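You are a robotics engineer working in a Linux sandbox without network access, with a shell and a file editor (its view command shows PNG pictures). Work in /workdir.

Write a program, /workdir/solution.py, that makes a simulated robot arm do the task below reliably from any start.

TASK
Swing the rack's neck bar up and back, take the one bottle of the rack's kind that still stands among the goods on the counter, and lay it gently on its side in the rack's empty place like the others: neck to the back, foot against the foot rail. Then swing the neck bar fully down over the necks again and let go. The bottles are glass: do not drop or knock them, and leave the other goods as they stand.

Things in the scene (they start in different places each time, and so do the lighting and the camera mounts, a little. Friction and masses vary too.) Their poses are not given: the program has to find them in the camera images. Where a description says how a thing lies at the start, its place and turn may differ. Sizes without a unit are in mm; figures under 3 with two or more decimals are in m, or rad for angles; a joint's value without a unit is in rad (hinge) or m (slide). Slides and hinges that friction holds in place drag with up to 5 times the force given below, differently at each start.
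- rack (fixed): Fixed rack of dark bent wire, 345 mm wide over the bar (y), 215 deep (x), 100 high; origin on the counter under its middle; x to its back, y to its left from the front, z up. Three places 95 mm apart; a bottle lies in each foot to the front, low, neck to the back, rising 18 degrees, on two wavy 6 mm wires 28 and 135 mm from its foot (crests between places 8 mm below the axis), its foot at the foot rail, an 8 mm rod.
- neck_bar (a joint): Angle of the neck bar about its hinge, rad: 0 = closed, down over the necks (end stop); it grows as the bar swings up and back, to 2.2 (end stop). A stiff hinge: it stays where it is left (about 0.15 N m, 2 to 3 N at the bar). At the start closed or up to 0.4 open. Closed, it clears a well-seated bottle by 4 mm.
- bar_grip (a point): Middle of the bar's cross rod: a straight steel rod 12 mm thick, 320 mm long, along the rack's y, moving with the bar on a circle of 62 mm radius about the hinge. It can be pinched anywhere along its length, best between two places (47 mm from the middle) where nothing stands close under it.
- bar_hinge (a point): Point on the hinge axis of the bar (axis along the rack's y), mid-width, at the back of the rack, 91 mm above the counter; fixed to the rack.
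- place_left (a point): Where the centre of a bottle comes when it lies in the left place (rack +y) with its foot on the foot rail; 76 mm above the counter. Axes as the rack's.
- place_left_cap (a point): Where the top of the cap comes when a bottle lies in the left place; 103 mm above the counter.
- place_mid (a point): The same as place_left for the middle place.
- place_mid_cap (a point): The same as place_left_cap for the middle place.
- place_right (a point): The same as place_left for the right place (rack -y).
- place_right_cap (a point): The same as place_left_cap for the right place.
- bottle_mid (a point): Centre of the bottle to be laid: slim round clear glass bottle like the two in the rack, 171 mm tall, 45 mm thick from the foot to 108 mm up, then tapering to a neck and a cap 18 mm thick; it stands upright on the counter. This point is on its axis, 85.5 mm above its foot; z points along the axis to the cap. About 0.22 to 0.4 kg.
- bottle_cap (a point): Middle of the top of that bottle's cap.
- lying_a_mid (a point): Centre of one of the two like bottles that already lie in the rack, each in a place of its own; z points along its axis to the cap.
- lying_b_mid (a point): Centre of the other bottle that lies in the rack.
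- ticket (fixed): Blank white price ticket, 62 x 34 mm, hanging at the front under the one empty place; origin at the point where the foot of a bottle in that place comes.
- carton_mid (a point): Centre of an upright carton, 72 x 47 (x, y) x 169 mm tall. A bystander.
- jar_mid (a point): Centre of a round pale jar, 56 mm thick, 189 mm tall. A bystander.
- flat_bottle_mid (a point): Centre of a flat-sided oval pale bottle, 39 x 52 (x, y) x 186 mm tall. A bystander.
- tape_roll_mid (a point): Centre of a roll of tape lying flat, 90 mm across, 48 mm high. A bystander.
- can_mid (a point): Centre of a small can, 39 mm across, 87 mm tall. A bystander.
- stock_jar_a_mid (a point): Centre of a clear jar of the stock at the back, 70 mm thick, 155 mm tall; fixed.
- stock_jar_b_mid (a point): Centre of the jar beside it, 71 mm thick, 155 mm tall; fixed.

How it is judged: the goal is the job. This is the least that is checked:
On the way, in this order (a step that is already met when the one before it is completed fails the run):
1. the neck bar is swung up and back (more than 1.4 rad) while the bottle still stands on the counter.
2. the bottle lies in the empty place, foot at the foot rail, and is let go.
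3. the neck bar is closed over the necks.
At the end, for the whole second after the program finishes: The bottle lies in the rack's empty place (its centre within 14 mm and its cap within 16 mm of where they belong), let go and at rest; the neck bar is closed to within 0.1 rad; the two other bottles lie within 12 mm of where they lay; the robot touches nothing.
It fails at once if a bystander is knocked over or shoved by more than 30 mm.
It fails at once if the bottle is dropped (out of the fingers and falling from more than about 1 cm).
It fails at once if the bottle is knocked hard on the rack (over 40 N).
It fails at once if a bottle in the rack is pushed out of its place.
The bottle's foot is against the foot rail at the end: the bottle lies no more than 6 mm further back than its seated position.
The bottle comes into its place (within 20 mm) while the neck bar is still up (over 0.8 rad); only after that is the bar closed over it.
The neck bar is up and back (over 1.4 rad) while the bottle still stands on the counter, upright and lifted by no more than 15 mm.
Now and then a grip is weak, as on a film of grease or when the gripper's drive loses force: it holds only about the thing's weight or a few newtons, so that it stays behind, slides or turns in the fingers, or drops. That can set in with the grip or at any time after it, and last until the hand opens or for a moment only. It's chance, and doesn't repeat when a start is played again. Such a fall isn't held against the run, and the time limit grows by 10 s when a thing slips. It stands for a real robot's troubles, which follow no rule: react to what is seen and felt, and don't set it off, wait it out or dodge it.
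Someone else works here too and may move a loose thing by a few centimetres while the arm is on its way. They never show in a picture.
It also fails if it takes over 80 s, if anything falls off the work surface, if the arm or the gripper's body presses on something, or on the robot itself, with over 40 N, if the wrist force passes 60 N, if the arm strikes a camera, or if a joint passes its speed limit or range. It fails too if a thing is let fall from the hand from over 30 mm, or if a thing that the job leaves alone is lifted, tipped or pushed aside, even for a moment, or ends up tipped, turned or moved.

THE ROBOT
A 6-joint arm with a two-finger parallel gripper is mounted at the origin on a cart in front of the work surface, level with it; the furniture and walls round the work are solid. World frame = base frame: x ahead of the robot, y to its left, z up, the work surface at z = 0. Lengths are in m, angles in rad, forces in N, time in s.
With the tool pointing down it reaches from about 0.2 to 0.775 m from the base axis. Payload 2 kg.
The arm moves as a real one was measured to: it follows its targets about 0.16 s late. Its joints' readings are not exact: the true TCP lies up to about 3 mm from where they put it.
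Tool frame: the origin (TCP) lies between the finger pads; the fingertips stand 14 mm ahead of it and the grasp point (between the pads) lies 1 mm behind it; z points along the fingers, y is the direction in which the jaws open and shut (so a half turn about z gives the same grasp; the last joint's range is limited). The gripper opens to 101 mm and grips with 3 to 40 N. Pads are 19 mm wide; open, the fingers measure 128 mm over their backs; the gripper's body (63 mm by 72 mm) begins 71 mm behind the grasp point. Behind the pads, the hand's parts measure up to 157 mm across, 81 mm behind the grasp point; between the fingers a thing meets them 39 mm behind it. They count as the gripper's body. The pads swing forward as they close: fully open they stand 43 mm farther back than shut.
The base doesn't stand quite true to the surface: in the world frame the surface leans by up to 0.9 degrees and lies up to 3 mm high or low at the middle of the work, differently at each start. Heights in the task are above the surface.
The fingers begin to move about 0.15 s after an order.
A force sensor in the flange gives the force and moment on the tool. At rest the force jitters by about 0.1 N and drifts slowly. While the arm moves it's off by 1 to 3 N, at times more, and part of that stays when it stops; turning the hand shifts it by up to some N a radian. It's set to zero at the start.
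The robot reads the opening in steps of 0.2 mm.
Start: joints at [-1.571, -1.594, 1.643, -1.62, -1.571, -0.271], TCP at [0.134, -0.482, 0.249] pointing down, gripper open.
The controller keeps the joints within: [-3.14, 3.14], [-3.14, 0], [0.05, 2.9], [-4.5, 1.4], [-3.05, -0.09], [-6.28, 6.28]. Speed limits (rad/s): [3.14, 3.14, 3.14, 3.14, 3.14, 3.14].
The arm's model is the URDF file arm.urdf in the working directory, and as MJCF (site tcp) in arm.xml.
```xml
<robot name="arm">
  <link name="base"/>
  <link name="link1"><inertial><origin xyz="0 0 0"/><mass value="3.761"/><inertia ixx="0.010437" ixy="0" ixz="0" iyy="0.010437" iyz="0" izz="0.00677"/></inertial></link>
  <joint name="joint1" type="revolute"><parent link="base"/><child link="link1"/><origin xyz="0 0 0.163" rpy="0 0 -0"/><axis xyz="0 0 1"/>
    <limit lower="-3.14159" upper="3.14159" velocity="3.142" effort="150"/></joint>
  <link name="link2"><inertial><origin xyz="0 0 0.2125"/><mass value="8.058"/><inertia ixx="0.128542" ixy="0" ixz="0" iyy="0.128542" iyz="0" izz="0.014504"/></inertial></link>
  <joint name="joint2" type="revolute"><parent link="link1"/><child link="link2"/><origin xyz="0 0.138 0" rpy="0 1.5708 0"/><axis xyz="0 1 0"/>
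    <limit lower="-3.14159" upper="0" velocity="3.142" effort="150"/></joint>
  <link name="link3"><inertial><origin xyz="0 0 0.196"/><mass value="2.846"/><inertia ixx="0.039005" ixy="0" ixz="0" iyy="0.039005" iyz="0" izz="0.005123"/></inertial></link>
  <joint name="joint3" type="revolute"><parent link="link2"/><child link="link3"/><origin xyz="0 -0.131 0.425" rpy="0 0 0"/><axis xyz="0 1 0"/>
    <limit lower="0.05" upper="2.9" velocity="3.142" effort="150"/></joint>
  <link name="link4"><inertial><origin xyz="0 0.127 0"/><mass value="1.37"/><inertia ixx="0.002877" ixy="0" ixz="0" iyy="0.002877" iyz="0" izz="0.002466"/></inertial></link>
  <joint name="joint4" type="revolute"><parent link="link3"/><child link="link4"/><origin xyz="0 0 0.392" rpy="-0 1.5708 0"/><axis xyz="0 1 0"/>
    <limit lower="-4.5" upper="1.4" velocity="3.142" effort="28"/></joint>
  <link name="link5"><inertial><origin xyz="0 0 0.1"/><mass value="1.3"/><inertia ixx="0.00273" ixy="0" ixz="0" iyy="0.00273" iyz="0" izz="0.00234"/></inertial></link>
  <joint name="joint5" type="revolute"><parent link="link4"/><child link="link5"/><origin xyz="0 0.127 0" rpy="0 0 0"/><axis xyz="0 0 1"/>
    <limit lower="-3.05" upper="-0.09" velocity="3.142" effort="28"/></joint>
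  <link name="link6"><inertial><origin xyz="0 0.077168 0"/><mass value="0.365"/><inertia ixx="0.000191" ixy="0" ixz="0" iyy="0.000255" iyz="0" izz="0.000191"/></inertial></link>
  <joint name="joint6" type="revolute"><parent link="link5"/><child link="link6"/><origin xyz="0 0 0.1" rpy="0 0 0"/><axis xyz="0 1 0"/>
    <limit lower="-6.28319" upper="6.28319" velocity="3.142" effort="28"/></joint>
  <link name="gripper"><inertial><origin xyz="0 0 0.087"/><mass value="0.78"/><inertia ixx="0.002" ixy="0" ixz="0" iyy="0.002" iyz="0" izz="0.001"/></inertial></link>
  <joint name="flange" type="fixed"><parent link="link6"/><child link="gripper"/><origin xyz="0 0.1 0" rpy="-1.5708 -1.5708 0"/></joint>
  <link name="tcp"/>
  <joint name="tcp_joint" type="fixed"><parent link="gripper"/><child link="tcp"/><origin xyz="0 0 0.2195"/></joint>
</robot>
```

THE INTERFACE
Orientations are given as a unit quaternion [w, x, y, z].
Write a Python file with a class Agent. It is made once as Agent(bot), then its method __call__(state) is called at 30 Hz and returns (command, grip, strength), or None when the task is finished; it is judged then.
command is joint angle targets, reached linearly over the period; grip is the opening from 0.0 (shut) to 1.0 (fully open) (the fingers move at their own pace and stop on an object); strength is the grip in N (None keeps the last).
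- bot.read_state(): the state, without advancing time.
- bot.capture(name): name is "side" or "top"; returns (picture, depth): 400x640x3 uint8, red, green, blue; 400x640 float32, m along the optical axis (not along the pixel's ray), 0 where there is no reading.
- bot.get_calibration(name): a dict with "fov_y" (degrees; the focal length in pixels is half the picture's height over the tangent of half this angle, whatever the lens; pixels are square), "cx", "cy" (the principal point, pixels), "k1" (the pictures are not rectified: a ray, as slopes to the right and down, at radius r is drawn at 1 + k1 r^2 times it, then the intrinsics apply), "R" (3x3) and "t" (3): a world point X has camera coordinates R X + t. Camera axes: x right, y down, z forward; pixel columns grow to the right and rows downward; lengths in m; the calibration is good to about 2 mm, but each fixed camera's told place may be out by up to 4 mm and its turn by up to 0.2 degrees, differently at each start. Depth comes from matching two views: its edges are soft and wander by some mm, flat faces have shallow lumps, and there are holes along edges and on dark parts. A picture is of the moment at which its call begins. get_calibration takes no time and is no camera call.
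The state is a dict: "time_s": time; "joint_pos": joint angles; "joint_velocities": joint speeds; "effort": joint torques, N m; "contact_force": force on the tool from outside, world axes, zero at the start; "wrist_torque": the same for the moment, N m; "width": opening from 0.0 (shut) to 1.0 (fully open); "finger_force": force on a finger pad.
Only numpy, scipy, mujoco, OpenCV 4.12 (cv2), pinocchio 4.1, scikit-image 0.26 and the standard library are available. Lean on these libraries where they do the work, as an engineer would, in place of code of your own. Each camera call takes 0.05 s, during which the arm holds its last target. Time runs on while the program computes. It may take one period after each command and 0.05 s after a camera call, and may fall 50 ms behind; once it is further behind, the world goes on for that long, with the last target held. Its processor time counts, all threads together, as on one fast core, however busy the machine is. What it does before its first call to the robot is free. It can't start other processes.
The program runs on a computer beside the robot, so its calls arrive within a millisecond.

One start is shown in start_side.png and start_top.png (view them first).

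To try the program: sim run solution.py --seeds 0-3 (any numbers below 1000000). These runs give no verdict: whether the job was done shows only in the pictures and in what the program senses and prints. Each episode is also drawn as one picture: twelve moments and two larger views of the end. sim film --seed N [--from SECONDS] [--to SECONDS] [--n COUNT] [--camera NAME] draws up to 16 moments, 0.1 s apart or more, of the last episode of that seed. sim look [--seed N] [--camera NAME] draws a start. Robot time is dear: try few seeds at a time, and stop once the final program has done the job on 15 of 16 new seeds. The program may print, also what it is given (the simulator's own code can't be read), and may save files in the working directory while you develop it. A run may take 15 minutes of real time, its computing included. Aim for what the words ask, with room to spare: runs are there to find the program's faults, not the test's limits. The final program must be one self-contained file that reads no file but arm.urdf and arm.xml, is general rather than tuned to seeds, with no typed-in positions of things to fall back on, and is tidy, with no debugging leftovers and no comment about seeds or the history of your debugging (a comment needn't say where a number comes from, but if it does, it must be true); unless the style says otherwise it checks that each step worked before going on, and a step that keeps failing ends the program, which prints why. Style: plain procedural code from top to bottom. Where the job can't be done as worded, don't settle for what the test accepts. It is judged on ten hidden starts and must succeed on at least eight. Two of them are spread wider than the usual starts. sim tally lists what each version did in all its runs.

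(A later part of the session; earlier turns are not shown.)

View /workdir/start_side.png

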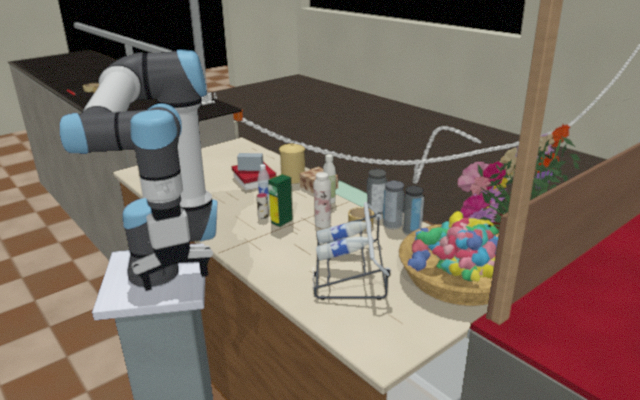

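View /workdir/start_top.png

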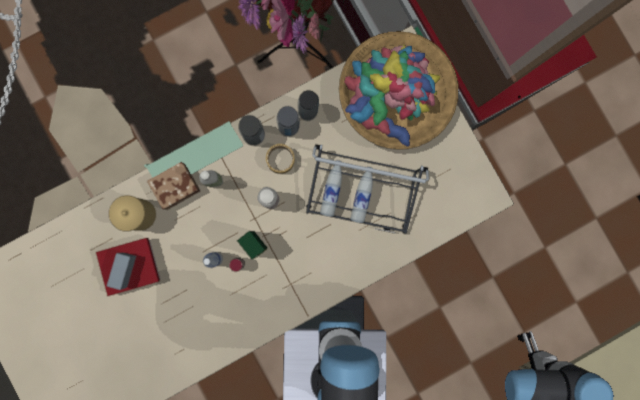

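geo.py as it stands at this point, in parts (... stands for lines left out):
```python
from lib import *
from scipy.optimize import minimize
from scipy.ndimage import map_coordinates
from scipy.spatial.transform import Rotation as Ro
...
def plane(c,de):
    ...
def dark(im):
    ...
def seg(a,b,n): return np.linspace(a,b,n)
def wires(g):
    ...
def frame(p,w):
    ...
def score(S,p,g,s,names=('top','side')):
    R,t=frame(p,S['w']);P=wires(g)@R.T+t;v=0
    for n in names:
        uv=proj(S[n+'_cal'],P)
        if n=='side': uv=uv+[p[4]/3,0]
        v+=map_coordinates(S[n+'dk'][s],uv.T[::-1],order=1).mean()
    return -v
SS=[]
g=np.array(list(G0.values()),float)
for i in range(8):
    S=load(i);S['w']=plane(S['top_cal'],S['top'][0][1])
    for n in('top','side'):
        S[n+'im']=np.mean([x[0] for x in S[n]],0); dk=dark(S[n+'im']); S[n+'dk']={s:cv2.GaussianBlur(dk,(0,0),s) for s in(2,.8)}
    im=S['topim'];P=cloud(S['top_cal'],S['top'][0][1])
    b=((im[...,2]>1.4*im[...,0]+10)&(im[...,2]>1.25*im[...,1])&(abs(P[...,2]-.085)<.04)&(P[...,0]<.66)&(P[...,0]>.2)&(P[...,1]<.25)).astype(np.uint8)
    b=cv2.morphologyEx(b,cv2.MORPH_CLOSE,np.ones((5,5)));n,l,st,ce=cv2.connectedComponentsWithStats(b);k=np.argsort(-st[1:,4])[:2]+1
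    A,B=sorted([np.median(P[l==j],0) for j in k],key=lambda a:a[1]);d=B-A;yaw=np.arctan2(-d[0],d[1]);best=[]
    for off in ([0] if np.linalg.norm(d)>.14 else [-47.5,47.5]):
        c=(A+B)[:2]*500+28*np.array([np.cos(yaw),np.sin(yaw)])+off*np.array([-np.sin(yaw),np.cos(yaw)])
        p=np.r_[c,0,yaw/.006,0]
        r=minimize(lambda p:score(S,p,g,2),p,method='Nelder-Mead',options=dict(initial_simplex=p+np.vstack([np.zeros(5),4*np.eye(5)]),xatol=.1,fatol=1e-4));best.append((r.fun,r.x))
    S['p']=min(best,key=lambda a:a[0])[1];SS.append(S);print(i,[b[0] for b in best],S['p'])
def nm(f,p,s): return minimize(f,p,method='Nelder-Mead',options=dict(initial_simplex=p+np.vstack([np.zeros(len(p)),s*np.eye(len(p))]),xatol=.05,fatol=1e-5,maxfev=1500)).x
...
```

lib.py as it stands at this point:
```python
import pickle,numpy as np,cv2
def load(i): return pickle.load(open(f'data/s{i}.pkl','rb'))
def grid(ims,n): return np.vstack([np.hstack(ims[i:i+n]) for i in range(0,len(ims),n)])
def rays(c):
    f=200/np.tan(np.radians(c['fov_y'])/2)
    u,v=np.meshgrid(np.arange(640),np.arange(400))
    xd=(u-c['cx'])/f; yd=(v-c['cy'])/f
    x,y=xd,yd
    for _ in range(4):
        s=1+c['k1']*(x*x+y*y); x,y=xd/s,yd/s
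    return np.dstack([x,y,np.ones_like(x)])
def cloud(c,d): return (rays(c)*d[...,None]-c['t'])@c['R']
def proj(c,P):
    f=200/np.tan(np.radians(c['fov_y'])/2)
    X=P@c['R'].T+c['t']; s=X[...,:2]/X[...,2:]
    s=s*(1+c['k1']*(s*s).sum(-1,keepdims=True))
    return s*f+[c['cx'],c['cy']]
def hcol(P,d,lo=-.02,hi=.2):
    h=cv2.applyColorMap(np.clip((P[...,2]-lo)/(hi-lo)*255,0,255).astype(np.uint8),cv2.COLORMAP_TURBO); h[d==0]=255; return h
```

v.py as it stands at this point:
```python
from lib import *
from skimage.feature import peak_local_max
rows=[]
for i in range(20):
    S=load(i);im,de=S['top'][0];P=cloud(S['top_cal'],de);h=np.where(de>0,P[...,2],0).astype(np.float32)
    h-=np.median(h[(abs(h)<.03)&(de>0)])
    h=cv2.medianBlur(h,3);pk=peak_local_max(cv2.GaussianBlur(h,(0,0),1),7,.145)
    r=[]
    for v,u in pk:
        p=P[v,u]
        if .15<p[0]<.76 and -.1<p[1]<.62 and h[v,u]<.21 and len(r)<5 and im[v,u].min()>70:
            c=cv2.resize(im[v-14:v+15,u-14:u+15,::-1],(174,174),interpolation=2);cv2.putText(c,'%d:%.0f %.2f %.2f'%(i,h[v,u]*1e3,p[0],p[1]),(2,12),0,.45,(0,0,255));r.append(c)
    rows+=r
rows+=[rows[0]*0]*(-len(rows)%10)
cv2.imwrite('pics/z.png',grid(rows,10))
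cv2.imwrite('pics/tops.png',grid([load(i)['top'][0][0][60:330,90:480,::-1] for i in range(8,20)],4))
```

```bash
cd /workdir; cat > solution.py <<'E'
"""Open the rack's neck bar, lay the standing bottle in the empty place, close the bar.

The job is the generator job() at the end of the file. Every function that moves the
arm is a generator that yields one command per control period. `r` is the record of
what the robot knows: its state, its last command, the cameras and the scene.
Lengths are in m, angles in rad, poses are 4x4 matrices in the world frame.
"""
from types import SimpleNamespace

import cv2
import numpy as np
import pinocchio as pin
from scipy.ndimage import gaussian_filter1d, map_coordinates
from scipy.optimize import minimize
from scipy.spatial import ConvexHull, cKDTree
from scipy.spatial.transform import Rotation
from skimage.feature import peak_local_max

cv2.setNumThreads(1)

# ---------------------------------------------------------------- robot
DT = 1 / 30
LAG = 0.25                      # the arm has caught up with its target after this time
FULL_OPENING = 0.101
HAND_MOMENT = 1.757             # wrist moment of the empty hand held level, N m
MODEL = pin.buildModelFromUrdf("arm.urdf")
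DATA = MODEL.createData()
TCP = MODEL.getFrameId("tcp")
Q_LOW = np.array([-3.14, -3.14, 0.05, -4.5, -3.05, -6.28]) + 0.15
Q_HIGH = np.array([3.14, 0.0, 2.9, 1.4, -0.09, 6.28]) - 0.15
Q_PARK = np.array([-1.15, -1.72, 1.55, -1.4, -1.571, -0.3])     # out of both cameras' way
UP = np.array([0.0, 0.0, 1.0])

# ---------------------------------------------------------------- bottle (from its foot)
BOTTLE_LENGTH = 0.171
BOTTLE_WIDTH = 0.045
BOTTLE_PROFILE = ([0.0, 0.108, 0.135, 0.158, 0.171], [0.0225, 0.0225, 0.018, 0.01, 0.009])
GRIP_STATION = 0.085
BOTTLE_OPENING = 0.066
BOTTLE_GRIP = 35.0

# ---------------------------------------------------------------- rack (in its own frame)
PLACES = (-0.095, 0.0, 0.095)
SLOPE = np.radians(18)
SEAT_X, SEAT_Z = -0.099, 0.0496             # middle of a seated bottle's foot
HINGE = np.array([0.096, 0.0, 0.091])
BAR_RADIUS = 0.062
BAR_RISE = 0.45                 # elevation of the closed bar, seen from the hinge
BAR_OPENING = 0.030
BAR_GRIP = 15.0


class Failed(Exception):
    """A step cannot be completed; the message says why."""


# ================================================================ geometry
def pose(x=0.0, y=0.0, z=0.0, yaw=0.0, pitch=0.0):
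    """A translation, then a turn about z, then a turn about the new y."""
    T = np.eye(4)
    T[:3, :3] = pin.rpy.rpyToMatrix(0.0, pitch, yaw)
    T[:3, 3] = x, y, z
    return T


def shifted(T, offset):
    T = T.copy()
    T[:3, 3] += offset
    return T


def apply(T, points):
    return np.asarray(points) @ T[:3, :3].T + T[:3, 3]


def rod(a, b, spacing=0.006):
    return np.linspace(a, b, int(np.linalg.norm(np.subtract(a, b)) / spacing) + 2)


def on_surface(r, x, y, yaw=0.0):
    """A frame standing on the counter at (x, y)."""
    T = pose(x, y, r.plane @ [x, y, 1], yaw)
    T[:3, :3] = pin.exp3(np.array([r.plane[1], -r.plane[0], 0.0])) @ T[:3, :3]
    return T


def seat(r, y):
    """Frame of a bottle (origin at the foot, z to the cap) seated in the place at y."""
    return r.rack @ pose(SEAT_X, y, SEAT_Z, pitch=np.pi / 2 - SLOPE)


def bar_point(angle, y):
    rise = BAR_RISE + angle
    return HINGE + [-BAR_RADIUS * np.cos(rise), y, BAR_RADIUS * np.sin(rise)]


def bar_rod(angle):
    return rod(bar_point(angle, -0.16), bar_point(angle, 0.16))


def rack_wires():
    """Points on the rack's straight dark wires, measured in camera pictures."""
    wires = [rod([-0.0983, -0.14, 0.0345], [-0.0983, 0.14, 0.0345]),
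             rod([0.0942, -0.135, 0.0153], [0.0942, 0.135, 0.0153])]
    for y in (-0.1544, 0.1544):
        wires += [rod([-0.085, y, 0.004], [0.08, y, 0.004]),
                  rod([-0.09, y, 0.0396], [0.07, y, 0.0918]),
                  rod([-0.1004, y, 0.011], [-0.1004, y, 0.029]),
                  rod([0.0922, y, 0.022], [0.0922, y, 0.072])]
    return np.vstack(wires)


def pad_setback(opening):
    """How far behind the TCP the middle of the pads stands at this opening."""
    return np.interp(opening, [0, 0.012, 0.03, 0.045, 0.07, 0.101],
                     [0.001, 0.002, 0.004, 0.007, 0.017, 0.044])


# ================================================================ kinematics
def fk(q):
    pin.framesForwardKinematics(MODEL, DATA, q)
    return DATA.oMf[TCP].homogeneous


def ik(T, q):
    """The joint angles nearest to q that put the TCP at T, or None."""
    for _ in range(40):
        now = fk(q)
        error = np.concatenate([T[:3, 3] - now[:3, 3], pin.log3(T[:3, :3] @ now[:3, :3].T)])
        if error @ error < 1e-10:
            return q if np.all((q > Q_LOW) & (q < Q_HIGH)) else None
        J = pin.computeFrameJacobian(MODEL, DATA, q, TCP, pin.LOCAL_WORLD_ALIGNED)
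        dq = np.linalg.solve(J.T @ J + 1e-5 * np.eye(6), J.T @ error)
        q = q + dq * min(1.0, 0.5 / np.abs(dq).max())
    return None


def ik_fresh(T, wrist=Q_PARK[5]):
    """Elbow-up joint angles for T, with the last joint within a half turn of `wrist`."""
    q = Q_PARK.copy()
    q[0] = np.arctan2(T[1, 3], T[0, 3]) - 0.25
    turn = fk(q)[:3, :3].T @ T[:3, :3]
    q[5] += np.arctan2(turn[1, 0] - turn[0, 1], turn[0, 0] + turn[1, 1])
    q = ik(T, q)
    if q is None:
        return None
    q[5] = wrist + (q[5] - wrist + np.pi) % (2 * np.pi) - np.pi
    return q if Q_LOW[5] < q[5] < Q_HIGH[5] else None


def ik_path(poses, q):
    path = []
    for T in poses:
        q = ik(T, q)
        if q is None:
            return None
        path.append(q)
    return np.array(path)


def handier_twin(T):
    """No turn or a half turn about the tool's z, whichever twists the wrist less at T."""
    q = ik_fresh(T)
    return pose(yaw=np.pi if q is not None and abs(q[5] - Q_PARK[5]) > np.pi / 2 else 0.0)


# ================================================================ collision model
def balls(a, b, radius):
    centres = rod(a, b, 0.7 * radius)
    return np.c_[centres, np.full(len(centres), radius)]


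ARM_BALLS = [
    balls([0, 0, -0.12], [0, 0, 0.02], 0.07),
    np.vstack([balls([0, 0, 0], [0, 0, 0.425], 0.056), balls([0, -0.05, 0], [0, 0.02, 0], 0.066),
               balls([0, -0.05, 0.425], [0, 0.02, 0.425], 0.066)]),
    np.vstack([balls([0, 0, 0], [0, 0, 0.07], 0.064), balls([0, 0, 0.1], [0, 0, 0.392], 0.044),
               balls([0, -0.025, 0.392], [0, 0.06, 0.392], 0.046)]),
    balls([0, 0.127, -0.025], [0, 0.127, 0.04], 0.046),
    balls([0, -0.025, 0.1], [0, 0.04, 0.1], 0.046),
    balls([0, 0.06, 0], [0, 0.115, 0], 0.044),
]


def hand_balls(opening):
    """Spheres (x, y, z, radius) that cover the hand, in the tool frame."""
    half, back = opening / 2, pad_setback(opening)
    parts = []
    for s in (-1, 1):
        knuckle = [0, s * (half + 0.018), -back - 0.039]
        parts += [balls([x, s * (half + 0.006), 0.009 - back], [x, s * (half + 0.006), -0.014 - back], 0.008)
                  for x in (-0.004, 0.004)]
        parts += [balls([0, s * (half + 0.008), -back - 0.022], knuckle, 0.011),
                  balls(knuckle, [0, s * 0.018, -0.09], 0.014),
                  balls([0, s * 0.017, -0.1], [0, s * 0.017, -0.18], 0.024)]
    return np.vstack(parts)


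def bottle_balls(T):
    s = np.linspace(0.012, 0.165, 12)
    return np.c_[apply(T, np.outer(s, UP)), np.interp(s, *BOTTLE_PROFILE) + 0.002]


def placed(T, spheres):
    return np.c_[apply(T, spheres[:, :3]), spheres[:, 3]]


def robot_balls(q, hand):
    """World spheres for each of the six links, then for the hand."""
    tool = fk(q)
    return [placed(DATA.oMi[i + 1].homogeneous, b) for i, b in enumerate(ARM_BALLS)] + [placed(tool, hand)]


def ball_gap(a, b):
    return (np.linalg.norm(a[:, None, :3] - b[:, :3], axis=2) - a[:, None, 3] - b[:, 3]).min()


def gap_to(tree, spheres):
    return (tree.query(spheres[:, :3], distance_upper_bound=0.1)[0] - spheres[:, 3]).min()


def clearance(path, hand, tree):
    """The least gap along a joint path between the robot and the obstacles, or itself."""
    gap = 0.03
    for q in path:
        links = robot_balls(q, hand)
        gap = min(gap, gap_to(tree, np.vstack(links[2:])),
                  ball_gap(np.vstack(links[:2]), np.vstack(links[3:])),
                  ball_gap(links[2], links[6]) + 0.01)
    return gap


def obstacle_tree(points):
    """Search tree of the columns that reach from the counter up to each point."""
    cells = np.round(points / [0.005, 0.005, 0.004]).astype(int)
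    order = np.argsort(-cells[:, 2])
    tops = points[order[np.unique(cells[order, 0] * 4096 + cells[order, 1], return_index=True)[1]]]
    layers = [tops[tops[:, 2] > drop] - drop * UP for drop in np.arange(0, 0.6, 0.01)]
    return cKDTree(np.vstack(layers), balanced_tree=False, compact_nodes=False)


# ================================================================ cameras
def make_camera(bot, name):
    c = bot.get_calibration(name)
    focal = 200 / np.tan(np.radians(c["fov_y"]) / 2)
    K = np.array([[focal, 0, c["cx"]], [0, focal, c["cy"]], [0, 0, 1]])
    pixels = np.dstack(np.meshgrid(np.arange(640.0), np.arange(400.0))).reshape(-1, 1, 2)
    slopes = cv2.undistortPoints(pixels, K, np.array([c["k1"], 0, 0, 0])).reshape(400, 640, 2)
    rays = (np.dstack([slopes, np.ones((400, 640))]) @ c["R"]).astype(np.float32)
    return SimpleNamespace(name=name, focal=focal, centre=K[:2, 2], k1=c["k1"], R=np.array(c["R"]),
                           eye=-np.array(c["R"]).T @ c["t"], rays=rays, depth_scale=1.0, white=np.ones(3))


def project(cam, points):
    local = (points - cam.eye) @ cam.R.T
    slopes = local[..., :2] / local[..., 2:]
    return cam.centre + cam.focal * slopes * (1 + cam.k1 * (slopes ** 2).sum(-1, keepdims=True))


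def sample(image, pixels):
    return map_coordinates(image, [pixels[..., 1], pixels[..., 0]], order=1, mode="nearest")


def blur(image, sigma):
    return cv2.GaussianBlur(image, (0, 0), sigma)


def ball_mask(cam, spheres, margin):
    mask = np.zeros((400, 640), np.uint8)
    distance = (spheres[:, :3] - cam.eye) @ cam.R[2]
    for (u, v), size in zip(project(cam, spheres[:, :3]), (spheres[:, 3] + margin) * cam.focal / distance):
        cv2.circle(mask, (round(u), round(v)), round(size), 1, -1)
    return mask > 0


def snap(r, cam):
    """A picture and its depth, with a mask of where the robot is in it."""
    state = r.bot.read_state()
    picture, depth = r.bot.capture(cam.name)
    body = np.vstack(robot_balls(state["joint_pos"], hand_balls(state["width"] * FULL_OPENING)))
    robot = ball_mask(cam, body, 0.018)
    return SimpleNamespace(cam=cam, rgb=picture.astype(np.float32), depth=depth, robot=robot,
                           valid=(depth > 0) & ~robot)


def look(r):
    r.views = [snap(r, cam) for cam in r.cameras]


def cloud(view):
    return view.cam.eye.astype(np.float32) + view.cam.rays * (view.depth * view.cam.depth_scale)[..., None]


def heights(r, points):
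    return points[..., 2] - points[..., 0] * r.plane[0] - points[..., 1] * r.plane[1] - r.plane[2]


def in_reach(points):
    return (points[..., 0] > 0.1) & (np.hypot(points[..., 0], points[..., 1]) < 0.85)


def balanced(view):
    """The picture in units of the counter's colour."""
    return view.rgb / view.cam.white.astype(np.float32)


def blueness(view):
    """Zero on the counter, lit or shaded; higher on steel and glass, highest on the labels."""
    rgb = balanced(view)
    return (rgb[..., 2] - (rgb[..., 0] + rgb[..., 1]) / 2) / (rgb.mean(2) + 0.1)


def fit_counter(view):
    """The plane z = a x + b y + c of the counter in one view, and the counter's colour."""
    points = cloud(view)[::3, ::3]
    near = view.valid[::3, ::3] & in_reach(points) & (np.abs(points[..., 2]) < 0.04)
    points, colours = points[near].astype(float), view.rgb[::3, ::3][near]
    if len(points) < 300:
        raise Failed("the counter is not in view")
    A = np.c_[points[:, :2], np.ones(len(points))]
    inside = np.ones(len(points), bool)
    for tolerance in (0.02, 0.012, 0.008, 0.008):
        plane = np.linalg.lstsq(A[inside], points[inside, 2], rcond=None)[0]
        inside = np.abs(points[:, 2] - A @ plane) < tolerance
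    return plane, np.median(colours[inside], axis=0)


def level_depth(r, x, y):
    """Scale each camera's depth so that it shows the counter at r.plane around (x, y)."""
    for view in r.views:
        plane, view.cam.white = fit_counter(view)
        above = view.cam.eye[2]
        view.cam.depth_scale *= float((above - r.plane @ [x, y, 1]) / (above - plane @ [x, y, 1]))


def fingertip_shift(view, backdrop, tool):
    """Pixels by which the shut fingertips appear off their computed place, and their contrast."""
    corners = np.array([[x, y, z] for z in (0.013, -0.016) for x in (-0.0095, 0.0095) for y in (-0.013, 0.013)])
    outline = project(view.cam, apply(tool, corners))
    hull = ConvexHull(outline)
    points, normals = [], []
    for (a, b), edge in zip(hull.simplices, hull.equations):
        if min(a, b) < 4:
            points.append(rod(outline[a], outline[b], 0.7)[1:-1])
            normals.append(np.tile(edge[:2], (len(points[-1]), 1)))
    points, normals = np.vstack(points), np.vstack(normals)
    ratio = np.minimum((view.rgb.mean(2) + 5) / (backdrop.rgb.mean(2) + 5), 1.0)
    shifts = np.dstack(np.meshgrid(*[np.arange(-5, 5.01, 0.2)] * 2)).reshape(-1, 1, 2)
    step = sample(ratio, points + shifts + 0.8 * normals) - sample(ratio, points + shifts - 0.8 * normals)
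    score = step.mean(1) - 0.3 * sample(ratio, points + shifts - 2 * normals).mean(1)
    return shifts[score.argmax(), 0], step.mean(1)[score.argmax()]


# ================================================================ finding things
def wire_darkness(view):
    grey = view.rgb.mean(2)
    around = cv2.morphologyEx(grey, cv2.MORPH_CLOSE, cv2.getStructuringElement(cv2.MORPH_ELLIPSE, (7, 7)))
    return (around - grey) / (around + 10)


def find_labels(r, low, high):
    """World points of the blue labels that the top camera sees between two heights."""
    view = r.views[0]
    points = cloud(view)
    height = heights(r, points)
    blue = (blueness(view) > 0.42) & view.valid & in_reach(points) & (height > low) & (height < high)
    joined = cv2.morphologyEx(blue.astype(np.uint8), cv2.MORPH_CLOSE, np.ones((7, 7)))
    count, labels, stats, _ = cv2.connectedComponentsWithStats(joined)
    return [points[(labels == i) & blue].mean(0) for i in range(1, count) if stats[i, cv2.CC_STAT_AREA] >= 25]


def fit_rack(r, start, darkness, free):
    """Slide the wire model onto the dark lines: (x, y, yaw, lift), and how dark they are."""
    wires, units = rack_wires(), np.array([0.003, 0.003, 0.02, 0.003])

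    def values(steps):
        return start + units * np.pad(steps, (0, 4 - free))

    def cost(steps):
        x, y, yaw, lift = values(steps)
        points = apply(on_surface(r, x, y, yaw), wires) + lift * UP
        return -np.mean([sample(image, project(cam, points)).mean() for cam, image in zip(r.cameras, darkness)])

    best = minimize(cost, np.zeros(free), method="Nelder-Mead",
                    options=dict(initial_simplex=np.eye(free + 1, free), xatol=0.03, fatol=1e-4))
    return values(best.x), -best.fun


def find_rack(r):
    """Set the rack's pose, the counter's height and the empty place."""
    darkness = [wire_darkness(view) for view in r.views]
    coarse = [blur(darkness[0], 2.0)]
    labels = find_labels(r, 0.06, 0.115)
    wires, guesses = rack_wires(), []
    for right in labels:
        for left in labels:
            across = (left - right)[:2]
            yaw = np.arctan2(-across[0], across[1])
            for a, b, empty in ((0, 1, 2), (1, 2, 0), (0, 2, 1)):
                if abs(np.linalg.norm(across) - (PLACES[b] - PLACES[a])) < 0.02:
                    x, y, _ = (left + right) / 2 - apply(pose(yaw=yaw), [-0.033, (PLACES[a] + PLACES[b]) / 2, 0])
                    hint = sample(coarse[0], project(r.cameras[0], apply(on_surface(r, x, y, yaw), wires))).mean()
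                    guesses.append((hint, np.array([x, y, yaw, 0.0]), PLACES[empty]))
    if not guesses:
        raise Failed("no pair of lying bottles is in view, so the rack cannot be found")
    guesses.sort(key=lambda guess: -guess[0])
    fits = [fit_rack(r, start, coarse, 3) + (empty,) for _, start, empty in guesses[:6]]
    values, _, r.empty = max(fits, key=lambda fit: fit[1])
    for sigma in (1.6, 0.8):
        values, quality = fit_rack(r, values, [blur(image, sigma) for image in darkness], 4)
    if quality < 0.17:
        raise Failed("the rack's wires do not match the pictures")
    x, y, yaw, lift = values
    r.plane[2] += lift
    r.rack = on_surface(r, x, y, yaw)
    level_depth(r, x, y)
    print(f"rack at ({x:.3f}, {y:.3f}, {r.rack[2, 3]:.4f}), yaw {np.degrees(yaw):.1f} deg, "
          f"empty place at y = {r.empty:+.3f}, match {quality:.2f}")


def find_bar(r):
    """The bar's angle: where its rod lies on a thin steel-coloured line in both pictures."""
    angles = np.arange(-0.15, 2.3, 0.015)
    rods = apply(r.rack, [bar_rod(angle) for angle in angles])
    score = 0
    for view in r.views:
        steel = blueness(view) + 0.25 * balanced(view).mean(2)
        ridge = np.clip(blur(steel, 1.0) - blur(steel, 3.0), -0.05, 0.05)
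        score = score + sample(ridge, project(view.cam, rods)).mean(1)
    top = r.views[0]
    off = np.abs(sample(cloud(top)[..., 2], project(top.cam, rods)) - rods[..., 2])
    score = score + 0.03 * (off < 0.025).mean(1)
    return float(angles[gaussian_filter1d(score, 2).argmax()])


def cap_centre(view, u, v):
    """Sub-pixel middle of the white cap near pixel (u, v) of the top picture."""
    grey = balanced(view).mean(2) + blueness(view)
    spot = cv2.resize((blur(grey, 1.5) - blur(grey, 2.5))[v - 3:v + 4, u - 3:u + 4], None, fx=10, fy=10,
                      interpolation=cv2.INTER_CUBIC)
    row, column = np.unravel_index(blur(spot, 5).argmax(), spot.shape)
    return np.array([u - 3.45 + column / 10, v - 3.45 + row / 10])


def at_height(r, cam, pixel, height):
    """The point at a given height above the counter on the ray of a pixel."""
    ray = np.array([sample(cam.rays[..., k], pixel[None])[0] for k in range(3)], float)
    return cam.eye + ray * (height - heights(r, cam.eye)) / (heights(r, cam.eye + ray) - heights(r, cam.eye))


def find_standing(r):
    """Frame of the standing bottle (a small white cap on a bluish shoulder), or None."""
    view = r.views[0]
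    points = cloud(view)
    peak = cv2.dilate(np.where(view.valid, heights(r, points), 0).astype(np.float32), np.ones((7, 7)))
    grey, blue = balanced(view).mean(2), blueness(view)
    spots = (blur(grey, 1.5) - blur(grey, 3.0)) * ((peak > 0.145) & (peak < 0.19) & ~view.robot)
    around = np.linspace(0, 2 * np.pi, 24, endpoint=False)
    best, best_score = None, 0.12
    for v, u in peak_local_max(spots, min_distance=4, threshold_abs=0.06):
        cap = at_height(r, view.cam, np.array([u, v], float), BOTTLE_LENGTH)
        shoulder = project(view.cam, cap + np.c_[0.017 * np.cos(around), 0.017 * np.sin(around), around * 0 - 0.075])
        score = np.median(sample(blue, shoulder)) - 10 * max(0.0, abs(peak[v, u] - 0.168) - 0.01)
        if in_reach(cap) and np.median(sample(grey, shoulder)) < 0.85 * grey[v, u] and score > best_score:
            best, best_score = (u, v), score
    if best is None:
        return None
    cap = at_height(r, view.cam, cap_centre(view, *best), BOTTLE_LENGTH)
    foot = cap - BOTTLE_LENGTH * on_surface(r, 0, 0)[:3, 2]
    return on_surface(r, foot[0], foot[1])


def solid_points(r):
    """Everything that the top camera sees standing up from the counter."""
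    view = r.views[0]
    points = cloud(view)
    height = heights(r, points)
    solid = view.valid & (height > 0.018) & (height < 0.6) & (np.hypot(points[..., 0], points[..., 1]) < 1.05)
    solid &= cv2.blur(solid.astype(np.float32), (3, 3)) > 0.3
    return points[solid].astype(float)


def goods_points(r):
    """The solid points that are not part of the rack or of what lies in it."""
    points = solid_points(r)
    x, y, z = apply(np.linalg.inv(r.rack), points).T
    back = max(0.112, bar_point(r.bar, 0)[0] + 0.018)
    return points[~((x > -0.12) & (x < back) & (np.abs(y) < 0.187) & (z < 0.165))]


def rack_points(r):
    """The rack with its bar and the two bottles in it."""
    arms = [rod(HINGE + [0, y, 0], bar_point(r.bar, y)) for y in (-0.168, 0.168)]
    steel = apply(r.rack, np.vstack([rack_wires(), bar_rod(r.bar), *arms]) + 0.006 * UP)
    skin = [[-np.cos(a) * size, np.sin(a) * size, s] for s in np.linspace(0, BOTTLE_LENGTH, 30)
            for size in [np.interp(s, *BOTTLE_PROFILE)] for a in np.linspace(-1.5, 1.5, 9)]
    return np.vstack([steel] + [apply(seat(r, y), skin) for y in PLACES if y != r.empty])


def scene_changed(r):
    """Whether anything within reach has moved since the last look()."""
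    for before in r.views:
        now = snap(r, before.cam)
        changed = np.zeros((400, 640), bool)
        for near, far in ((now, before), (before, now)):
            points = cloud(near)
            height = heights(r, points)
            changed |= in_reach(points) & (height > 0.04) & (height < 0.2) & (far.depth - near.depth > 0.05)
        changed &= now.valid & before.valid
        if cv2.erode(changed.astype(np.uint8), np.ones((3, 3))).sum() > 12:
            return True
    return False


# ================================================================ moving
def command(r, q):
    r.q = q
    yield q, r.opening / FULL_OPENING, r.strength


def pause(r, seconds):
    for _ in range(round(seconds / DT)):
        yield from command(r, r.q)


def width(r):
    return r.state["width"] * FULL_OPENING


def set_fingers(r, opening, strength):
    """Order an opening and wait until the fingers have come to rest."""
    r.opening, r.strength = opening, strength
    yield from pause(r, 0.25)
    for _ in range(12):
        before = width(r)
        yield from pause(r, 0.1)
        if abs(width(r) - before) < 0.0005:
            return


def wrench(r):
    """Force and moment on the tool, without the moment of the hand's own weight."""
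    axis = fk(r.state["joint_pos"])[:3, 2]
    return np.concatenate([r.state["contact_force"], r.state["wrist_torque"] + HAND_MOMENT * np.cross(axis, UP)])


def resting_wrench(r):
    readings = []
    for _ in range(5):
        yield from command(r, r.q)
        readings.append(wrench(r))
    return np.mean(readings, axis=0)


def ease(u):
    return u - np.sin(2 * np.pi * u) / (2 * np.pi) * 0.5 - np.sin(2 * np.pi * u) / (2 * np.pi) * 0.5


def follow(r, path, speed=0.45, joint_speed=1.1, stop=None):
    """Run smoothly along a joint path at a mean speed. False if stop() cut the move short."""
    path = np.vstack([r.q, path])
    tips = np.array([fk(q)[:3, 3] for q in path])
    steps = np.maximum(np.linalg.norm(np.diff(tips, axis=0), axis=1) / speed,
                       (np.abs(np.diff(path, axis=0)) / [1, 1, 1, 1.1, 1.1, 1.2]).max(1) / joint_speed)
    clock = np.concatenate([[0], np.cumsum(steps + 1e-9)])
    count = int((clock[-1] + 0.3) / DT)
    times = clock[-1] * (1 - np.cos(np.pi * np.minimum(np.arange(1, count + 1 + LAG / DT) / count, 1))) / 2
    start = r.state["contact_force"]
    for t in times:
        yield from command(r, np.array([np.interp(t, clock, joint) for joint in path.T]))
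        if np.linalg.norm(r.state["contact_force"] - start) > 25:
            raise Failed("the hand ran into something")
        if stop is not None and stop():
            return False
    return True


def line(q, offset):
    """Joint path that moves the TCP straight by an offset, or None."""
    T = fk(q)
    return ik_path([shifted(T, d) for d in rod(np.zeros(3), offset, 0.02)], q)


def move_by(r, offset, speed=0.15, stop=None):
    path = line(r.q, offset)
    if path is None:
        raise Failed("a straight move leaves the arm's reach")
    return (yield from follow(r, path, speed, stop=stop))


def route(q_from, q_to, hand, tree):
    """The lowest clear path that goes straight up, across and straight down, or None."""
    z_from, z_to = fk(q_from)[2, 3], fk(q_to)[2, 3]
    for level in min(z_from, z_to) + np.arange(0, 0.36, 0.04):
        up = line(q_from, max(level - z_from, 0) * UP)
        down = line(q_to, max(level - z_to, 0) * UP)
        if up is None or down is None:
            return None
        across = np.linspace(up[-1], down[-1], int(np.abs(up[-1] - down[-1]).max() / 0.05) + 2)
        if all(clearance([q], hand, tree) > 0.022 for q in across):
            path = np.vstack([up[:-1], across, down[-2::-1]])
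            return gaussian_filter1d(np.pad(path, ((3, 3), (0, 0)), "edge"), 0.7, axis=0, mode="nearest")
    return None


def travel(r, q, tree):
    path = route(r.q, q, hand_balls(r.opening), tree)
    if path is None:
        raise Failed("there is no clear way for the arm")
    yield from follow(r, path)


def park_and_look(r):
    yield from travel(r, Q_PARK, obstacle_tree(np.vstack([solid_points(r), rack_points(r)])))
    look(r)
    r.bar = find_bar(r)


def feel_along(r, direction, limit, force, zero, speed=0.006, give=np.zeros(3)):
    """Creep until pushed back by a force, yielding along `give`. The distance gone, or None."""
    start = fk(r.q)
    aside = 0.0
    for distance in np.minimum(np.arange(0, limit + speed * LAG, speed * DT), limit):
        felt = (wrench(r) - zero)[:3]
        if -felt @ direction > force:
            reached = (fk(r.state["joint_pos"]) - start)[:3, 3] @ direction
            yield from command(r, r.state["joint_pos"].copy())
            yield from pause(r, LAG)
            return reached
        aside += 0.004 * DT * np.clip(dead_zone(felt @ give, 1.0), -2, 2)
        q = ik(shifted(start, distance * direction + aside * give), r.q)
        if q is None:
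            raise Failed("feeling for contact leaves the arm's reach")
        yield from command(r, q)
    return None


def dead_zone(value, size):
    return value - np.clip(value, -size, size)


# ================================================================ surveying
def show_fingertips(r):
    """Hold the shut fingertips before a pale backdrop and turn each camera to agree with them."""
    tree = obstacle_tree(solid_points(r))
    hand = hand_balls(0.0)
    backdrops = [cv2.erode(np.minimum(balanced(view).mean(2), 0.9) * ~view.robot, np.ones((23, 23)))
                 for view in r.views]
    spots = np.mgrid[0.3:0.56:0.025, -0.25:0.26:0.025, 0.08:0.25:0.04].reshape(3, -1).T
    paleness = np.min([sample(image, project(cam, spots)) for cam, image in zip(r.cameras, backdrops)], axis=0)
    merit = paleness - 0.5 * np.linalg.norm(spots - r.rack[:3, 3] - 0.15 * UP, axis=1)
    for spot in spots[np.argsort(-merit)[:300]]:
        for yaw in (0.0, 0.6, -0.6):
            tool = pose(*spot, yaw, np.radians(140))
            tool = tool @ handier_twin(tool)
            q = ik_fresh(tool)
            if q is None or clearance([q], hand, tree) < 0.028:
                continue
            body = np.vstack(robot_balls(q, hand[hand[:, 2] < -0.06]))
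            if any(sample(ball_mask(cam, body, 0.015), project(cam, spot[None]))[0] for cam in r.cameras):
                continue
            path = route(r.q, q, hand, tree)
            if path is None:
                continue
            r.opening = 0.0
            yield from follow(r, path)
            yield from pause(r, 0.1)
            for backdrop in r.views:
                correct_camera(snap(r, backdrop.cam), backdrop, fk(r.state["joint_pos"]))
            return
    print("no place to show the fingertips; the cameras stay as calibrated")


def correct_camera(view, backdrop, tool):
    cam = view.cam
    shift, contrast = fingertip_shift(view, backdrop, tool)
    offset = -cam.R[:2].T @ shift * ((tool[:3, 3] - cam.eye) @ cam.R[2]) / cam.focal
    if contrast > 0.2 and np.linalg.norm(offset) < 0.014:
        cam.eye = cam.eye + offset
        print(f"{cam.name} camera corrected by {np.round(offset * 1000, 1)} mm, contrast {contrast:.2f}")
    else:
        print(f"{cam.name} camera did not see the fingertips well; it stays as calibrated")


def survey(r):
    look(r)
    r.plane = fit_counter(r.views[0])[0]
    r.plane[2] = -r.plane[:2] @ [0.5, 0.1]          # depth is biased; the counter is near z = 0 in mid-reach
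    level_depth(r, 0.5, 0.1)
    find_rack(r)


# ================================================================ the neck bar
def bar_hand(r, angle, y, lean):
    """Tool pose that pinches the rod; the fingers point roughly at the hinge."""
    tilt = 0.62 * (BAR_RISE + angle - np.pi / 2)
    return (r.rack @ pose(*bar_point(angle, y), pitch=np.pi + min(tilt, lean))
            @ pose(z=pad_setback(0.012) - 0.002, yaw=np.pi / 2))


def plan_swing(r, goals):
    """Choose where to pinch the rod, how far to swing it and how far the hand leans back."""
    tree = obstacle_tree(goods_points(r))
    hand = hand_balls(BAR_OPENING)
    plans = []
    for goal in goals:
        angles = np.linspace(r.bar, goal, 8)
        swept = apply(r.rack, np.vstack([bar_rod(angle) for angle in angles]))
        rod_gap = gap_to(tree, np.c_[swept, np.full(len(swept), 0.01)]) if goal > r.bar else 1.0
        for y in (-0.0475, 0.0475):
            for lean in (0.4, 0.2, 0.0, -0.15):
                twin = handier_twin(bar_hand(r, r.bar, y, lean))
                poses = [bar_hand(r, angle, y, lean) @ twin for angle in angles]
                poses = [poses[0] @ pose(z=-0.05)] + poses + [poses[-1] @ pose(z=-0.05)]
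                q = ik_fresh(poses[0])
                path = None if q is None else ik_path(poses, q)
                if path is not None and path[:, 2].min() > 0.4:
                    gap = min(clearance(path, hand, tree), rod_gap, 0.02)
                    merit = gap + 0.01 * goal + 0.01 * lean - 0.005 * abs(y - r.empty)
                    plans.append(SimpleNamespace(merit=merit, gap=gap, goal=goal, y=y, lean=lean, twin=twin, q=q))
                    if gap >= 0.02:
                        break
    best = max(plans, key=lambda plan: plan.merit, default=None)
    if best is None or best.gap < 0.0:
        raise Failed("the bar cannot be swung without touching something")
    return best


def swing_bar(r, goals):
    """Pinch the bar, swing it to one of the goal angles and let go. Goal 0 is felt for."""
    plan = plan_swing(r, goals)
    closing = plan.goal == 0.0
    r.opening, r.strength = BAR_OPENING, BAR_GRIP
    yield from travel(r, plan.q, obstacle_tree(np.vstack([solid_points(r), rack_points(r)])))
    zero = yield from resting_wrench(r)
    arrived = yield from move_by(r, 0.05 * fk(r.q)[:3, 2], 0.07,
                                 stop=lambda: np.linalg.norm((wrench(r) - zero)[:3]) > 8)
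    if arrived:
        yield from set_fingers(r, 0.0, BAR_GRIP)
    if arrived and 0.008 < width(r) < 0.017:
        end = min(r.bar, 0.12) if closing else plan.goal
        count = int((0.5 + 1.5 * abs(end - r.bar)) / DT)
        angles = r.bar + (end - r.bar) * (1 - np.cos(np.linspace(0, np.pi, count))) / 2
        if closing:
            angles = np.concatenate([angles, np.arange(end, -0.2, -0.12 * DT)])
        offset, drags, limit = np.zeros(3), [], 32.0
        for i, angle in enumerate(angles):
            felt = (wrench(r) - zero)[:3]
            rise = BAR_RISE + angles[max(i - 5, 0)]
            outward = r.rack[:3, :3] @ [-np.cos(rise), 0, np.sin(rise)]
            drag = abs(felt @ np.cross(r.rack[:3, 1], outward))
            drags.append(drag)
            if closing and i == count:
                limit = min(np.median(drags) + 7, 28.0)
            if drag > limit or np.linalg.norm(felt) > 38 or width(r) < 0.006:
                yield from command(r, r.state["joint_pos"].copy())
                break
            offset += 0.0004 * DT * dead_zone(felt @ outward, 2.0) * outward
            q = ik(shifted(bar_hand(r, angle, plan.y, plan.lean) @ plan.twin, offset), r.q)
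            if q is None:
                break
            yield from command(r, q)
        yield from pause(r, LAG)
        r.bar = max(float(angles[max(i - 5, 0)]), 0.0)
        print(f"bar swung to {angles[max(i - 5, 0)]:.2f} rad against {np.median(drags):.1f} N, "
              f"hand gave way by {np.round(offset * 1000, 1)} mm")
    else:
        print("the fingers missed the bar")
    yield from set_fingers(r, BAR_OPENING - 0.004, BAR_GRIP)
    yield from move_by(r, -0.05 * fk(r.q)[:3, 2])


# ================================================================ the bottle
def hold(dive):
    """The tool's pose in the bottle's frame; `dive` slants the fingers towards the foot."""
    return pose(z=GRIP_STATION, pitch=np.pi / 2 + dive) @ pose(z=pad_setback(BOTTLE_WIDTH))


def above_seat(r, height):
    """The bottle's frame over the empty place, its foot a little short of the rail."""
    return seat(r, r.empty) @ pose(x=-height, z=0.008)


def loaded_hand(grip):
    return np.vstack([hand_balls(BOTTLE_WIDTH), bottle_balls(np.linalg.inv(grip))])


def plan_pick(r, bottle):
    """The roomiest grasp from which the bottle can also be carried to its place and laid down."""
    goods = goods_points(r)
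    x, y, z = apply(np.linalg.inv(bottle), goods).T
    goods = goods[(np.hypot(x, y) > 0.038) | (z < -0.015) | (z > BOTTLE_LENGTH + 0.015)]
    goods_tree = obstacle_tree(goods)
    tree = obstacle_tree(np.vstack([goods, rack_points(r)]))
    hand = hand_balls(BOTTLE_OPENING)
    grasps = []
    for dive in np.radians([35, 45, 55, 62]):
        for turn in np.radians(np.arange(0, 360, 10)):
            held = bottle @ pose(yaw=turn)
            tool = held @ hold(dive)
            sweep = [tool @ pose(z=-back) for back in (0, 0.02, 0.04, 0.07)]
            sweep += [shifted(tool, lift * UP) for lift in (0.03, 0.06)]
            gap = min(gap_to(tree, np.vstack([placed(T, hand) for T in sweep])), 0.025)
            twist = np.arccos(np.clip(held[:3, 1] @ r.rack[:3, 1], -1, 1))
            grasps.append((gap - 0.002 * twist - 0.01 * abs(dive - 0.8), gap, held, dive))
    grasps.sort(key=lambda grasp: -grasp[0])
    for _, gap, held, dive in grasps:
        grip = hold(dive) @ handier_twin(held @ hold(dive))
        q = ik_fresh(held @ grip) if gap > 0.003 else None
        if q is None:
            continue
        retreat = line(q, -0.07 * fk(q)[:3, 2])
        q_over = ik_fresh(above_seat(r, 0.06) @ grip, q[5])
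        if retreat is None or q_over is None or clearance(retreat, hand, tree) < min(gap, 0.02) - 0.002:
            continue
        descent = ik_path([above_seat(r, 0.0) @ grip, above_seat(r, 0.0) @ grip @ pose(z=-0.07)], q_over)
        if descent is None or clearance(descent, hand, goods_tree) < 0.01:
            continue
        if route(q, q_over, loaded_hand(grip), tree) is None:
            continue
        approach = route(r.q, retreat[-1], hand, obstacle_tree(np.vstack([solid_points(r), rack_points(r)])))
        if approach is not None:
            print(f"grasp from {np.degrees(np.arctan2(held[1, 0], held[0, 0])):.0f} deg, "
                  f"diving {np.degrees(dive):.0f} deg, with {gap * 1000:.0f} mm to spare")
            return SimpleNamespace(grip=grip, approach=approach, entry=retreat[::-1], q_over=q_over, tree=tree)
    raise Failed("there is no room to take the bottle")


def back_off(r, opening):
    yield from set_fingers(r, opening, 10.0)
    yield from move_by(r, -0.07 * fk(r.q)[:3, 2])


def pick(r, plan):
    """Take the bottle and lift it a little. False, with the hand clear again, if that fails."""
    r.opening, r.strength = BOTTLE_OPENING, BOTTLE_GRIP
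    yield from follow(r, plan.approach)
    if scene_changed(r):
        print("something has been moved; looking again")
        return False
    zero = yield from resting_wrench(r)
    arrived = yield from follow(r, plan.entry, 0.07, stop=lambda: np.linalg.norm((wrench(r) - zero)[:3]) > 7)
    if arrived:
        zero = yield from resting_wrench(r)
        yield from set_fingers(r, 0.0, BOTTLE_GRIP)
    if not arrived or abs(width(r) - BOTTLE_WIDTH) > 0.004:
        print("the fingers missed the bottle")
        yield from back_off(r, BOTTLE_OPENING)
        return False
    yield from move_by(r, 0.008 * UP, 0.03)
    load = (yield from resting_wrench(r)) - zero
    print("load", load.round(3), width(r), r.state["finger_force"], fk(r.q)[:3, 2].round(3))
    return True


def lay_down(r, plan):
    yield from follow(r, route(r.q, plan.q_over, loaded_hand(plan.grip), plan.tree), 0.3, 0.9)
    look(r)
    frame = seat(r, r.empty)
    down, aside, forward = frame[:3, 0], frame[:3, 1], -frame[:3, 2]
    yield from move_by(r, 0.051 * down, 0.08)
    zero = yield from resting_wrench(r)
    a = yield from feel_along(r, down, 0.02, 2.5, zero, give=aside)
    yield from move_by(r, -0.002 * down)
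    zero = yield from resting_wrench(r)
    b = yield from feel_along(r, forward, 0.02, 4.0, zero)
    yield from move_by(r, -0.0005 * forward)
    c = yield from feel_along(r, down, 0.012, 4.5, zero, give=aside)
    print("felt", a, b, c, (np.linalg.inv(frame) @ fk(r.q) @ np.linalg.inv(plan.grip))[:3, 3].round(4))
    yield from back_off(r, 0.06)


# ================================================================ the job
def job(r):
    survey(r)
    yield from show_fingertips(r)
    find_rack(r)
    r.bar = find_bar(r)
    print("bar", r.bar)
    yield from swing_bar(r, (1.85, 1.7, 1.58))
    yield from park_and_look(r)
    print("bar", r.bar)
    for _ in range(3):
        plan = plan_pick(r, find_standing(r))
        if (yield from pick(r, plan)):
            break
        yield from park_and_look(r)
    views = r.views
    yield from lay_down(r, plan)
    r.views = views
    yield from park_and_look(r)
    yield from swing_bar(r, (0.0,))
    yield from park_and_look(r)
    print("bar", r.bar)


class Agent:
    def __init__(self, bot):
        state = bot.read_state()
        self.r = SimpleNamespace(bot=bot, state=state, q=state["joint_pos"].copy(), opening=FULL_OPENING,
                                 strength=BAR_GRIP, cameras=[make_camera(bot, name) for name in ("top", "side")])
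        self.steps = job(self.r)

    def __call__(self, state):
        self.r.state = state
        try:
            return next(self.steps, None)
        except Failed as reason:
            print(f"stopped: {reason}")
            return None
E
cat > off.py <<'E'
import sys,time,pickle,numpy as np,cv2
import solution as S
from lib import grid
class Bot:
    def __init__(s,d): s.d=d
    def read_state(s): return s.d['state']
    def capture(s,n): return s.d[n][0]
    def get_calibration(s,n): return s.d[n+'_cal']
def run(g):
    n=0
    for _ in g:n+=1
    return n/30
if __name__=='__main__':
  ims=[]
  for i in range(20):
    print('---',i)
    r=S.Agent(Bot(pickle.load(open(f'data/s{i}.pkl','rb')))).r
    t=time.time();S.survey(r);t1=time.time();r.bar=S.find_bar(r);b=S.find_standing(r);t2=time.time()
    im=r.views[0].rgb[...,::-1].astype(np.uint8);im=cv2.resize(im,None,fx=2,fy=2)
    for p in np.vstack([S.apply(r.rack,np.vstack([S.rack_wires(),S.bar_rod(r.bar)]))[::2],S.apply(b,[[0,0,.171]]),S.apply(S.seat(r,r.empty),[[0,0,0],[0,0,.171]])]):
        cv2.circle(im,tuple(((S.project(r.cameras[0],p)+.5)*2).astype(int).tolist()),1,(0,0,255),-1)
    ims.append(im[200:600,360:900])
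    try:
        cc=S.correct_camera;S.correct_camera=lambda *a:None;T=run(S.show_fingertips(r));S.correct_camera=cc;t3=time.time()
        print('tips',S.fk(r.q)[:3,3].round(3),S.fk(r.q)[:3,2].round(2),T)
        p=S.plan_swing(r,(1.85,1.7,1.58));t4=time.time();print('bar %.2f'%r.bar,b[:3,3].round(3),'swing',round(p.gap,3),p.goal,p.y,p.lean)
        r.bar=p.goal;r.q=S.Q_PARK;S.plan_pick(r,b);t5=time.time()
        print('t',np.diff([t,t1,t2,t3,t4,t5]).round(2))
    except S.Failed as e: print('FAILED',e)
  cv2.imwrite('pics/z.png',grid(ims,4))
E
OMP_NUM_THREADS=1 python3 off.py
```

View /workdir/pics/z.png

```text
--- 0
Traceback (most recent call last):
  File "/workdir/off.py", line 18, in <module>
    t=time.time();S.survey(r);t1=time.time();r.bar=S.find_bar(r);b=S.find_standing(r);t2=time.time()
                  ~~~~~~~~^^^
  File "/workdir/solution.py", line 690, in survey
    find_rack(r)
    ~~~~~~~~~^^^
  File "/workdir/solution.py", line 401, in find_rack
    x, y, _ = (left + right) / 2 - apply(pose(yaw=yaw), [-0.033, (PLACES[a] + PLACES[b]) / 2, 0])
                                         ~~~~^^^^^^^^^
  File "/workdir/solution.py", line 61, in pose
    T[:3, :3] = pin.rpy.rpyToMatrix(0.0, pitch, yaw)
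                ~~~~~~~~~~~~~~~~~~~^^^^^^^^^^^^^^^^^
Boost.Python.ArgumentError: Python argument types in
    None.rpyToMatrix(float, float, numpy.float32)
did not match C++ signature:
    rpyToMatrix(Eigen::MatrixBase<Eigen::Matrix<double, 3, 1, 0, 3, 1> > rpy)
    rpyToMatrix(double roll, double pitch, double yaw)
```

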